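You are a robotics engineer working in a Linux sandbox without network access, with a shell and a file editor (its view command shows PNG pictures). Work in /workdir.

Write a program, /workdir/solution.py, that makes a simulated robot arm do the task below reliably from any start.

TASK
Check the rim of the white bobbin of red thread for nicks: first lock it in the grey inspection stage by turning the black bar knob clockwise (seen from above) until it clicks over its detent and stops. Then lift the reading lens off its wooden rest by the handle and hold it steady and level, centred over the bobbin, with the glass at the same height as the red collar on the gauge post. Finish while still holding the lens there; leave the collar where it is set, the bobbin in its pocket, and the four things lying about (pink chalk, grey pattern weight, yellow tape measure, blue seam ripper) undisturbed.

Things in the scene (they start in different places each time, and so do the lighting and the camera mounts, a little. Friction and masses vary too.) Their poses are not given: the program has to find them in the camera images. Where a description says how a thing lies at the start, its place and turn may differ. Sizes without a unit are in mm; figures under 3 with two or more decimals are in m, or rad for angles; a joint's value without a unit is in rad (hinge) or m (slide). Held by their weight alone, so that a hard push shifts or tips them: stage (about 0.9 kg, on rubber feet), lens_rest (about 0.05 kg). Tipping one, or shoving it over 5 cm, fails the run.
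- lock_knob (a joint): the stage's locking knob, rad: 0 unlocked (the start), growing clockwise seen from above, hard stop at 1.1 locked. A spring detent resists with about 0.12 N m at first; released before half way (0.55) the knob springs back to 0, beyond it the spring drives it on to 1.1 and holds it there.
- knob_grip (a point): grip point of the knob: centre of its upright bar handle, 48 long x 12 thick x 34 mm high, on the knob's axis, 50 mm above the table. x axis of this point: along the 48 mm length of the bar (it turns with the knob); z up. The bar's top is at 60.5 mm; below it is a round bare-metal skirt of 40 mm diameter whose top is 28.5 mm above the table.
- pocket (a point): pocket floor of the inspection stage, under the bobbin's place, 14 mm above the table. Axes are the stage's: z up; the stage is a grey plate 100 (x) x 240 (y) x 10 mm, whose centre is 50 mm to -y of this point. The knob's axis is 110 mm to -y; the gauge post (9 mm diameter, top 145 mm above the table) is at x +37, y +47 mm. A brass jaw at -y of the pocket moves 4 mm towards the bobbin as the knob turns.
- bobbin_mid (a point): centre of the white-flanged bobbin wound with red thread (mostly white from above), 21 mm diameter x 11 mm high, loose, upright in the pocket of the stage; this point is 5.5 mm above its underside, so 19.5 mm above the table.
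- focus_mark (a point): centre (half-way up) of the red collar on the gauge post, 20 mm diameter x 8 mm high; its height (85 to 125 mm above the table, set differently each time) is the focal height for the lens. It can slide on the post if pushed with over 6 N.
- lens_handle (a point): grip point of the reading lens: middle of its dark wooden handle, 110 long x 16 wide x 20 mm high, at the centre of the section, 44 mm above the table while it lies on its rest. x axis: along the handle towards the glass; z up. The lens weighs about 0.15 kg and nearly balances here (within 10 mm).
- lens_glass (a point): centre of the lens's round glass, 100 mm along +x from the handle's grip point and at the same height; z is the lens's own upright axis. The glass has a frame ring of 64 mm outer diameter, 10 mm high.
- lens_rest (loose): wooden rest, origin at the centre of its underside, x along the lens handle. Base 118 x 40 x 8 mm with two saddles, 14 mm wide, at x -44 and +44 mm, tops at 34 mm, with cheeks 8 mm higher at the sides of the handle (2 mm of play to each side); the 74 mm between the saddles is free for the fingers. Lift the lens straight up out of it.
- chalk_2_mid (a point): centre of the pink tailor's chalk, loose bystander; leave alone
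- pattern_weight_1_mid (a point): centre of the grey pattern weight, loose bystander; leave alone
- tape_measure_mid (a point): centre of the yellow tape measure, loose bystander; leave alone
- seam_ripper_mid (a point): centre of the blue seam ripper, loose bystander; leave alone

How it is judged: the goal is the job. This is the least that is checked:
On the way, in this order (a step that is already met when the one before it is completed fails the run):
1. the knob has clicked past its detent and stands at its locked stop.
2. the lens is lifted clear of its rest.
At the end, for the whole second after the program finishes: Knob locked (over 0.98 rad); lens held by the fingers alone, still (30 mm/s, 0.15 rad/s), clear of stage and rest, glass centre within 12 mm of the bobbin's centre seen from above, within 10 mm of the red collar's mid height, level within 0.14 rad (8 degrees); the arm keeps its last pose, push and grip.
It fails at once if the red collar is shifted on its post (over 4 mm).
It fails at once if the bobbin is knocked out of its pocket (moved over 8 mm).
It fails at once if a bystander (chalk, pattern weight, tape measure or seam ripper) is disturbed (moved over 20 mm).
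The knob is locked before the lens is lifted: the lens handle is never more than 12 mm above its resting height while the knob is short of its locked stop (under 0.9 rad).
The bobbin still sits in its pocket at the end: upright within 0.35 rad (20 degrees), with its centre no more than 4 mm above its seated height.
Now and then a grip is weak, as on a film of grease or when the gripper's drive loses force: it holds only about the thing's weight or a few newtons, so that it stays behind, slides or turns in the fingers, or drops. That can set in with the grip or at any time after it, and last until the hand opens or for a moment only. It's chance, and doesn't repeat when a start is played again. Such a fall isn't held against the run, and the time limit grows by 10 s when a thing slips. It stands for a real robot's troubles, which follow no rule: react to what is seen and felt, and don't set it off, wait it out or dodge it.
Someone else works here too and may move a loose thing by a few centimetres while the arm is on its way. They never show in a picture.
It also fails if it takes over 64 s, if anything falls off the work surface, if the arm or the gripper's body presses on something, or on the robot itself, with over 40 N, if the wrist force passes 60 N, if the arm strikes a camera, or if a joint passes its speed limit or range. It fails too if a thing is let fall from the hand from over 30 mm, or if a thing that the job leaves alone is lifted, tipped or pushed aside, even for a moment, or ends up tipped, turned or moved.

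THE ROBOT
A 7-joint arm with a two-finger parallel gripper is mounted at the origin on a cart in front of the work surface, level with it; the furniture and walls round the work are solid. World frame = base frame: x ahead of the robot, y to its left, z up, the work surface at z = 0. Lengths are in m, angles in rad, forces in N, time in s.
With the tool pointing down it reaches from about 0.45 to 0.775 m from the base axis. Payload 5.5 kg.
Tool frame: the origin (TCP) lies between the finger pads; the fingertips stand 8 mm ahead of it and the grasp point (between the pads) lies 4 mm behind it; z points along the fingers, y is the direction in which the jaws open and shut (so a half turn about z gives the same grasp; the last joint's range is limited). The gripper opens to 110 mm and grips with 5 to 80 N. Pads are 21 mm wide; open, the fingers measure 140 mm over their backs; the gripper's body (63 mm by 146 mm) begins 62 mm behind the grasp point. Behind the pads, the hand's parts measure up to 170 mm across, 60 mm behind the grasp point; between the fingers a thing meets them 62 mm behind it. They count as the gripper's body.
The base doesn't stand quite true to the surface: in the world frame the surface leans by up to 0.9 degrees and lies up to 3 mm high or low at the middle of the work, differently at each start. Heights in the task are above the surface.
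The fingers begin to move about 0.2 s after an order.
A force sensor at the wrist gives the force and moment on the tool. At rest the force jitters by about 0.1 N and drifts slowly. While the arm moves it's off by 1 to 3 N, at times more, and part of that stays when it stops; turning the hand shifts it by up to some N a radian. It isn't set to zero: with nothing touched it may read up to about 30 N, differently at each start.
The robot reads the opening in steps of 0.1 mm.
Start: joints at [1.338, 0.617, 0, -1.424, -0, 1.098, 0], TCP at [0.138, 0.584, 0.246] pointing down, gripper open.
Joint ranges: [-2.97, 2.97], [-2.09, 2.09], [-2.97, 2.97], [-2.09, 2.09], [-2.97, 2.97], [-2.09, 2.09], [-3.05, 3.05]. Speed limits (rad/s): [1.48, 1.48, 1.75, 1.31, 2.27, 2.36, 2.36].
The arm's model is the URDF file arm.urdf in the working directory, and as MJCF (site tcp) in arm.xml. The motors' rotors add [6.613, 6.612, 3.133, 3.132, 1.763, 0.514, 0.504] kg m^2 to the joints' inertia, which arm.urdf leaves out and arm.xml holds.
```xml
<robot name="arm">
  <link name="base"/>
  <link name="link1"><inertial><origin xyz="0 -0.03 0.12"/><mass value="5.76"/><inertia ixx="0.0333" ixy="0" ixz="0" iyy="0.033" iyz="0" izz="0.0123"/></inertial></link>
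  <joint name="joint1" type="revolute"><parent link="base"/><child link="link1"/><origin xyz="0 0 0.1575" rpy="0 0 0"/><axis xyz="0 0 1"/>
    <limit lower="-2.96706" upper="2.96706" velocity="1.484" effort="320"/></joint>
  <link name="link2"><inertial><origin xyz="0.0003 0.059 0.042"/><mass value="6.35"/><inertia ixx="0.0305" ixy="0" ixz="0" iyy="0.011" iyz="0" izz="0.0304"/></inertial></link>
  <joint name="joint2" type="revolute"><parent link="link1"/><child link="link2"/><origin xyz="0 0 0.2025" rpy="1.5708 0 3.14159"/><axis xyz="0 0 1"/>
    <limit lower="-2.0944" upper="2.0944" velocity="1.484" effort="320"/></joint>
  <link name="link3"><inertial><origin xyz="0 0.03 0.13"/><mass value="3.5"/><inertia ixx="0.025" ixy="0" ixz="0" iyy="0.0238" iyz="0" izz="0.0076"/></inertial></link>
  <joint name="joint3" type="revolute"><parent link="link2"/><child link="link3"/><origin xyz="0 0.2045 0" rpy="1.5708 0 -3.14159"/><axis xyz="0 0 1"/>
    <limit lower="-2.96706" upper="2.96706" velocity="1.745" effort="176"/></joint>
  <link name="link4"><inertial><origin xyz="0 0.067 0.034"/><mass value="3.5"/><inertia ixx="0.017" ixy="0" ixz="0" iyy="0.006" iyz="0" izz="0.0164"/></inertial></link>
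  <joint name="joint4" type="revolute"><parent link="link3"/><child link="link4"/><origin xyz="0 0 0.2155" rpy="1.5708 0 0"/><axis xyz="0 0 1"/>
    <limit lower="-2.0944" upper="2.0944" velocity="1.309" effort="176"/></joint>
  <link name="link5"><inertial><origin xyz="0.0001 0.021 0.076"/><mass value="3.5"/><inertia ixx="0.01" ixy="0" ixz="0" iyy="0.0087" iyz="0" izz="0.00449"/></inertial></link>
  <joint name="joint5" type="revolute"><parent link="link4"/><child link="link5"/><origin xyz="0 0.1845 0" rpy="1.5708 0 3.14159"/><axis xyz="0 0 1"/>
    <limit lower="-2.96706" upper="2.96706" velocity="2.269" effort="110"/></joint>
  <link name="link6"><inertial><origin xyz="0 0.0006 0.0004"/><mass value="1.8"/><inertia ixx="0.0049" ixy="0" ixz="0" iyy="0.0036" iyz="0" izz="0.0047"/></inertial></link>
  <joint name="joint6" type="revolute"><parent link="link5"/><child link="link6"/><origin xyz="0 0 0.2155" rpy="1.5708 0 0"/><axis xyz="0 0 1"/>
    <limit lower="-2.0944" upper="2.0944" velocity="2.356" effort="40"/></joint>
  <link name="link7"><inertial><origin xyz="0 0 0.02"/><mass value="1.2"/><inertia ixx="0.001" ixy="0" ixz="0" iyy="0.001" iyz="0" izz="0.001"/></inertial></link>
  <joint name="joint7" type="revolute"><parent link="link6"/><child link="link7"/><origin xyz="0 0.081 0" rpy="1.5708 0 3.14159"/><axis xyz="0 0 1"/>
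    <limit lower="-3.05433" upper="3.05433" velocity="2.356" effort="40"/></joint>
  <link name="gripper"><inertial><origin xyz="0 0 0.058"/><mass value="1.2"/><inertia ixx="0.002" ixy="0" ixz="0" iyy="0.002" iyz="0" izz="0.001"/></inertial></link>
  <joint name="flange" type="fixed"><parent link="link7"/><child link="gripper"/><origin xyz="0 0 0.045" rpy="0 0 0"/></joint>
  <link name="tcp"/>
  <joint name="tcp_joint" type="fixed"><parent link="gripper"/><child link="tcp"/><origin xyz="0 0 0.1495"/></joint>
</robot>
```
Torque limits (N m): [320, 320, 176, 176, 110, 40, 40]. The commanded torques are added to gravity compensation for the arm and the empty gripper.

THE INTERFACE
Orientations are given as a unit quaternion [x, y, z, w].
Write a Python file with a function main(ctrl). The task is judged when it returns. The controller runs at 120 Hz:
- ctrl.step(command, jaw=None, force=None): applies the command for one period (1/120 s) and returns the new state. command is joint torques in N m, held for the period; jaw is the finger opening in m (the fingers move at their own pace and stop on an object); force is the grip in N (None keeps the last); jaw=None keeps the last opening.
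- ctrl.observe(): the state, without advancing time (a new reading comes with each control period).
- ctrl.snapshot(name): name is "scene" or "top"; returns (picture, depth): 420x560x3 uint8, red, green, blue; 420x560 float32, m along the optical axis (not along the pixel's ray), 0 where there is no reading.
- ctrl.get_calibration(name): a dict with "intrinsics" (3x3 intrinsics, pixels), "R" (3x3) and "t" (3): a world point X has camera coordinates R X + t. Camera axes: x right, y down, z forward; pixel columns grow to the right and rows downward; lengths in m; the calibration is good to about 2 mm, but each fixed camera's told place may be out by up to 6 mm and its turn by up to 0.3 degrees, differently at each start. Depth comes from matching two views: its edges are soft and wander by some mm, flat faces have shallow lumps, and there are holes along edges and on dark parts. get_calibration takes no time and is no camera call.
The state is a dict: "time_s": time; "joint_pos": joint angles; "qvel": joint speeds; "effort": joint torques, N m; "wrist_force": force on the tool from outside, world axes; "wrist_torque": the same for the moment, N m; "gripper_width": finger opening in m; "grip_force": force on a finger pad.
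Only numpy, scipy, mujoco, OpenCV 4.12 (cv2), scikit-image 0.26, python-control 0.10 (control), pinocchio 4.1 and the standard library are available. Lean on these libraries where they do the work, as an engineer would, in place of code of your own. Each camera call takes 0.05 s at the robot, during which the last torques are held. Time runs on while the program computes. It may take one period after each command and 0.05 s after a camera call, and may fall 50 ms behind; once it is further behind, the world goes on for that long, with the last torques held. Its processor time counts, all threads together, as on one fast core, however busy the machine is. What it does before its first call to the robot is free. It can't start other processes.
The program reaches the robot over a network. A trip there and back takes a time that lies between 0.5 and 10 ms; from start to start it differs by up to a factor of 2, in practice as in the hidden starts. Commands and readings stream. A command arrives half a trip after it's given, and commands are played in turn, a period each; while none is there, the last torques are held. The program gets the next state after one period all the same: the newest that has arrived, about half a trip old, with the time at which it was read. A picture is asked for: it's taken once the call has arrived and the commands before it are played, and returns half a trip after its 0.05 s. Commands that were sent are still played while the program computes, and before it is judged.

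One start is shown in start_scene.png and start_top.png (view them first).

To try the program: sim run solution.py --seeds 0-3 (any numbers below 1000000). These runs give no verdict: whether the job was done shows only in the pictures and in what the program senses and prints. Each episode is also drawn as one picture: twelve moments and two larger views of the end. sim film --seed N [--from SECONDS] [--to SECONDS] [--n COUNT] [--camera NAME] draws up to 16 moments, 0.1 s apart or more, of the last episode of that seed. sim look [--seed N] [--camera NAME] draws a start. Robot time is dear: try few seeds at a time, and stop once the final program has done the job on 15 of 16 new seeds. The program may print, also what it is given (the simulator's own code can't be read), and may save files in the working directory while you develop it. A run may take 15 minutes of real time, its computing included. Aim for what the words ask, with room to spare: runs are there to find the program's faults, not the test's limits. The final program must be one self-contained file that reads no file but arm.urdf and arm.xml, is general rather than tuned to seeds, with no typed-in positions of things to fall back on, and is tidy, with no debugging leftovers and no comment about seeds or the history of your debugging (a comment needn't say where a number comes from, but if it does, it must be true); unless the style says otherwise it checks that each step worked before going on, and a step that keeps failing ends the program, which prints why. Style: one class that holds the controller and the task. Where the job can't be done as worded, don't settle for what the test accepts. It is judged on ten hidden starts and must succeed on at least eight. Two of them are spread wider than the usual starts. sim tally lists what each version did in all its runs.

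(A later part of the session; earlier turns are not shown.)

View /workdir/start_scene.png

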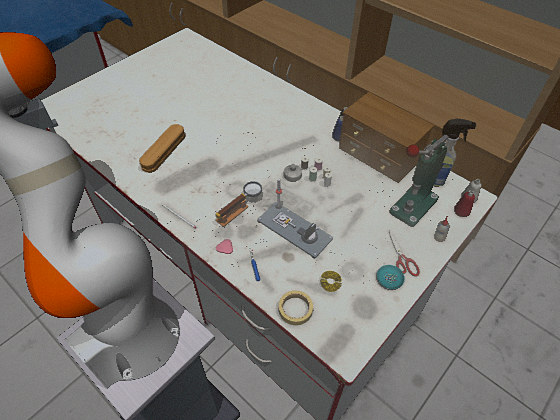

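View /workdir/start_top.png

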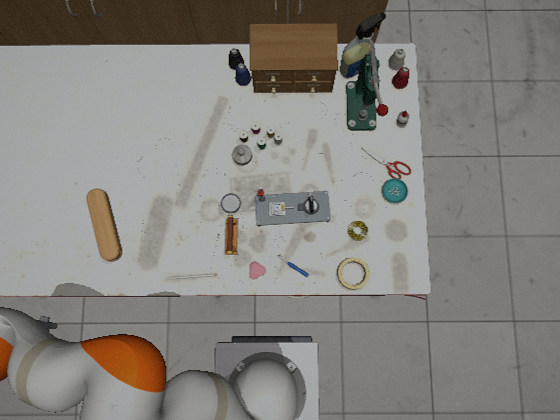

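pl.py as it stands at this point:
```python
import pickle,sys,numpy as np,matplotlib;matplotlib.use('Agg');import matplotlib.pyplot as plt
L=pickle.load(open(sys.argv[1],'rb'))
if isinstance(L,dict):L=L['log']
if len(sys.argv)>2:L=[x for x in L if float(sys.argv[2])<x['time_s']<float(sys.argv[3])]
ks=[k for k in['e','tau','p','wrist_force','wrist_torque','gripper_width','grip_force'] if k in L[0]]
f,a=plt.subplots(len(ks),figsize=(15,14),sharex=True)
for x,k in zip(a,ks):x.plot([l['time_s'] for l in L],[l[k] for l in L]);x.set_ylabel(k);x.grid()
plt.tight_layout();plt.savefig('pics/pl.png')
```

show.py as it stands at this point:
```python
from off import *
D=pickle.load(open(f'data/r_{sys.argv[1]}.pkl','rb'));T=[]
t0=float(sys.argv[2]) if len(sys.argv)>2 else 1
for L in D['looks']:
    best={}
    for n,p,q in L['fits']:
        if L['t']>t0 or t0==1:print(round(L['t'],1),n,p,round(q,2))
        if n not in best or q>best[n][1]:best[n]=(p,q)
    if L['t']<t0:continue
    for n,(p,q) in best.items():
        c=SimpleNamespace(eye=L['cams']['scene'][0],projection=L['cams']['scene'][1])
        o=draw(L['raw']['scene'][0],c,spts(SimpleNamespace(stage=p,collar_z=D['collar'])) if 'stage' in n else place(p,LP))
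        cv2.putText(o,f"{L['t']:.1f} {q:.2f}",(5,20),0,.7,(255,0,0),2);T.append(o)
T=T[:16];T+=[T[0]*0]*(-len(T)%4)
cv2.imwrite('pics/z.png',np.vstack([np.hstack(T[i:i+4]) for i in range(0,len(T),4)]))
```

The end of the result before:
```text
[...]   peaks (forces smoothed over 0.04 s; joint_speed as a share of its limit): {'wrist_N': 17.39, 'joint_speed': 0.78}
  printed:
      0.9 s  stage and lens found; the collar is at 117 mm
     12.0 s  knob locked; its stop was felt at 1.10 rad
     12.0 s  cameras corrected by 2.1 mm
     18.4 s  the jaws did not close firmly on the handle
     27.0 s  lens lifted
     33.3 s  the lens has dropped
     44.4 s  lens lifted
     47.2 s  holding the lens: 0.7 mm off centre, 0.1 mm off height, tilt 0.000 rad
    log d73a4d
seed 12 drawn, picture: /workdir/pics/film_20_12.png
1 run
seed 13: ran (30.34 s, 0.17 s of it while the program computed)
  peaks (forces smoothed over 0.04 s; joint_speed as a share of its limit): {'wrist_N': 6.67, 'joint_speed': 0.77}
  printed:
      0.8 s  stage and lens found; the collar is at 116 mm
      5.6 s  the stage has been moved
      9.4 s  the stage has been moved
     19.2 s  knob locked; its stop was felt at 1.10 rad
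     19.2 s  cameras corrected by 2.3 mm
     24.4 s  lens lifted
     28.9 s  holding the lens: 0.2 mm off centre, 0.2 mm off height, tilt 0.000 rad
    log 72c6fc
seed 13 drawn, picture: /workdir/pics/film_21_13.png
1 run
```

```bash
cd /workdir; python3 pl.py data/r_572cff.pkl 12 60; python3 show.py 572cff 12 | grep lens; cp pics/z.png pics/z1.png; python3 show.py 72c6fc | awk '$1>1&&$1<20'; cp pics/z.png pics/z2.png; python3 show.py 51c34a 18
python3 - <<'E'
import pickle,numpy as np
for h,a,b in(('572cff',15,17.6),('d73a4d',16,18.6)):
  L=pickle.load(open(f'/workdir/data/r_{h}.pkl','rb'))['log']
  print([(round(l['time_s'],1),round(l['gripper_width']*1e3,1),round(l['grip_force'],1)) for l in L[::15] if a<l['time_s']<b])
E
```

View /workdir/pics/pl.png

View /workdir/pics/z1.png

View /workdir/pics/z2.png

View /workdir/pics/film_18_10.png

```text
12.9 lens_score [ 0.4992  0.0108  0.044  -0.2962  0.      0.    ] 2.15
12.9 lens_score [ 0.4992  0.0105  0.044  -0.2944  0.      0.    ] 2.15
12.9 lens_score [ 0.4992  0.0108  0.044  -0.2962  0.      0.    ] 2.15
21.0 lens_score [ 0.4995  0.0105  0.0419 -0.3239 -0.0248 -0.0256] 1.95
21.0 lens_score [ 0.4995  0.0105  0.0419 -0.3239 -0.0248 -0.0256] 1.95
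23.8 lens_score [ 0.4993  0.0109  0.0419 -0.3285 -0.0249 -0.0255] 2.14
23.8 lens_score [ 0.5     0.0109  0.0419 -0.3169  0.      0.    ] 2.14
23.8 lens_score [ 0.4993  0.011   0.0419 -0.3302 -0.0249 -0.0255] 2.15
28.7 held_lens_score [ 0.5009  0.009   0.1794 -0.7828  0.0369 -0.0003] 2.13
28.7 held_lens_score [ 0.5008  0.009   0.1791 -0.7828  0.0353 -0.0003] 2.13
28.7 held_lens_score [ 0.5009  0.009   0.1795 -0.7828  0.0385 -0.0003] 2.14
30.1 held_lens_score [ 0.5459  0.199   0.1918 -0.7315 -0.1264 -0.    ] 0.27
30.1 held_lens_score [ 0.5464  0.1985  0.1281 -0.7316  1.3273 -0.0001] 0.8
31.9 held_lens_score [ 0.5394  0.2113  0.291  -1.3805  0.1596  0.0001] 0.2
31.9 held_lens_score [ 0.5453  0.1807  0.2562 -1.3804  0.9572  0.0001] 0.43
34.5 lens_score [ 0.5708  0.2863  0.0128 -0.6378 -0.0123 -0.1012] 1.46
34.5 lens_score [ 0.5707  0.2863  0.0129 -0.6407 -0.0164 -0.0975] 1.46
36.7 lens_score [ 0.5707  0.286   0.0129 -0.6376 -0.0161 -0.0976] 1.45
36.7 lens_score [ 0.5698  0.2847  0.0129 -0.6016  0.      0.    ] 1.39
36.7 lens_score [ 0.5707  0.286   0.0129 -0.6376 -0.0161 -0.0976] 1.45
45.1 lens_score [ 0.5691  0.2846  0.0165 -0.5709 -0.0883 -0.0808] 1.53
45.1 lens_score [ 0.5691  0.2847  0.0164 -0.5728 -0.0916 -0.0832] 1.53
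47.3 lens_score [ 0.5684  0.2836  0.0165 -0.5663 -0.091  -0.0838] 1.57
47.3 lens_score [ 0.5696  0.2847  0.0164 -0.4915  0.      0.    ] 1.36
47.3 lens_score [ 0.5684  0.2836  0.0165 -0.5663 -0.091  -0.0838] 1.57
3.6 stage_score [ 0.6061 -0.155   0.     -0.1754  0.      0.    ] 1.56
3.6 stage_score [ 0.606  -0.155   0.     -0.1765  0.      0.    ] 1.56
3.6 stage_score [ 0.6063 -0.155   0.     -0.1754  0.      0.    ] 1.56
5.5 stage_score [ 0.596  -0.1509  0.     -0.2513  0.      0.    ] 1.12
5.5 stage_score [ 0.5984 -0.1656  0.     -0.1606  0.      0.    ] 1.11
5.5 stage_score [ 0.596  -0.1509  0.     -0.2509  0.      0.    ] 1.12
7.4 stage_score [ 0.6064 -0.1546  0.     -0.1731  0.      0.    ] 1.51
7.4 stage_score [ 0.6066 -0.1546  0.     -0.1721  0.      0.    ] 1.51
7.4 stage_score [ 0.6064 -0.1546  0.     -0.1731  0.      0.    ] 1.51
9.3 stage_score [ 0.5997 -0.1497  0.     -0.2319  0.      0.    ] 1.16
9.3 stage_score [ 0.5983 -0.159   0.     -0.1701  0.      0.    ] 1.27
9.3 stage_score [ 0.5983 -0.159   0.     -0.17    0.      0.    ] 1.27
11.2 stage_score [ 0.6055 -0.1543  0.     -0.1768  0.      0.    ] 1.53
11.2 stage_score [ 0.6057 -0.1545  0.     -0.1754  0.      0.    ] 1.53
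11.2 stage_score [ 0.6055 -0.1543  0.     -0.1768  0.      0.    ] 1.53
13.1 stage_score [ 0.6015 -0.1512  0.     -0.2173  0.      0.    ] 1.15
13.1 stage_score [ 0.599  -0.1592  0.     -0.1645  0.      0.    ] 1.19
13.1 stage_score [ 0.6014 -0.1513  0.     -0.2173  0.      0.    ] 1.15
19.1 stage_score [ 0.6076 -0.1529  0.     -0.16    0.      0.    ] 1.44
19.1 stage_score [ 0.6076 -0.1501  0.     -0.1626  0.      0.    ] 1.43
19.1 stage_score [ 0.6076 -0.1529  0.     -0.16    0.      0.    ] 1.44
18.4 held_lens_score [ 0.551  -0.2344  0.1037  0.207   0.0705 -0.0001] 0.19
18.4 held_lens_score [ 0.5677 -0.2308  0.0708  0.2079 -1.4479 -0.0009] 0.51
21.7 held_lens_score [ 0.5589 -0.2405  0.2991 -1.7613  0.1203  0.    ] 0.04
21.7 held_lens_score [ 0.5612 -0.2288  0.2783 -1.7613  1.3469  0.0001] 0.25
25.3 stage_score [ 0.5981  0.1771  0.     -0.2483  0.      0.    ] 1.78
25.3 stage_score [ 0.5979  0.1769  0.     -0.2496  0.      0.    ] 1.78
25.3 stage_score [ 0.5981  0.1771  0.     -0.2483  0.      0.    ] 1.78
25.3 lens_score [ 0.5592 -0.2319  0.0411  0.2865 -0.0625  0.2233] 1.19
25.9 stage_score [ 0.5981  0.1772  0.     -0.2469  0.      0.    ] 1.78
25.9 stage_score [ 0.598   0.1772  0.     -0.2466  0.      0.    ] 1.78
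25.9 stage_score [ 0.5981  0.1772  0.     -0.2469  0.      0.    ] 1.78
25.9 lens_score [ 0.5627 -0.2333  0.0384  0.1686 -0.074   0.3958] 1.19
26.5 stage_score [ 0.5978  0.177   0.     -0.2495  0.      0.    ] 1.78
26.5 stage_score [ 0.5977  0.1771  0.     -0.2514  0.      0.    ] 1.78
26.5 stage_score [ 0.5978  0.177   0.     -0.2495  0.      0.    ] 1.78
26.5 lens_score [ 0.5624 -0.2331  0.0385  0.1723 -0.057   0.3993] 1.18
27.2 stage_score [ 0.5979  0.1772  0.     -0.2497  0.      0.    ] 1.78
27.2 stage_score [ 0.598   0.1769  0.     -0.2487  0.      0.    ] 1.78
27.2 stage_score [ 0.5979  0.1772  0.     -0.2497  0.      0.    ] 1.78
27.2 lens_score [ 0.5625 -0.2334  0.0388  0.169  -0.063   0.3968] 1.19
[(15.1, 40.0, 0.0), (15.2, 40.0, 0.0), (15.3, 37.6, 0.0), (15.4, 29.9, 0.0), (15.6, 24.8, 0.0), (15.7, 19.7, 0.0), (15.8, 15.8, 49.8), (15.9, 15.8, 49.8), (16.1, 15.9, 8.2), (16.2, 15.9, 7.7), (16.3, 15.9, 7.7), (16.4, 15.9, 7.7), (16.6, 15.9, 7.7), (16.7, 15.9, 7.7), (16.8, 15.9, 7.7), (16.9, 15.9, 7.7), (17.1, 15.9, 7.7), (17.2, 15.9, 7.7), (17.3, 15.9, 7.7), (17.4, 15.9, 7.7), (17.6, 15.9, 7.7)]
[(16.1, 40.0, 0.0), (16.2, 40.0, 0.0), (16.3, 39.5, 0.0), (16.4, 30.7, 0.0), (16.6, 25.4, 0.0), (16.7, 20.4, 0.0), (16.8, 15.8, 50.0), (16.9, 15.8, 49.9), (17.1, 15.9, 7.7), (17.2, 15.9, 6.6), (17.3, 15.9, 6.6), (17.4, 15.9, 6.6), (17.6, 15.9, 6.6), (17.7, 15.9, 6.6), (17.8, 15.9, 6.6), (17.9, 15.9, 6.6), (18.1, 15.9, 6.6), (18.2, 15.9, 6.6), (18.3, 15.9, 6.6), (18.4, 15.9, 6.6), (18.6, 15.9, 6.6)]
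```

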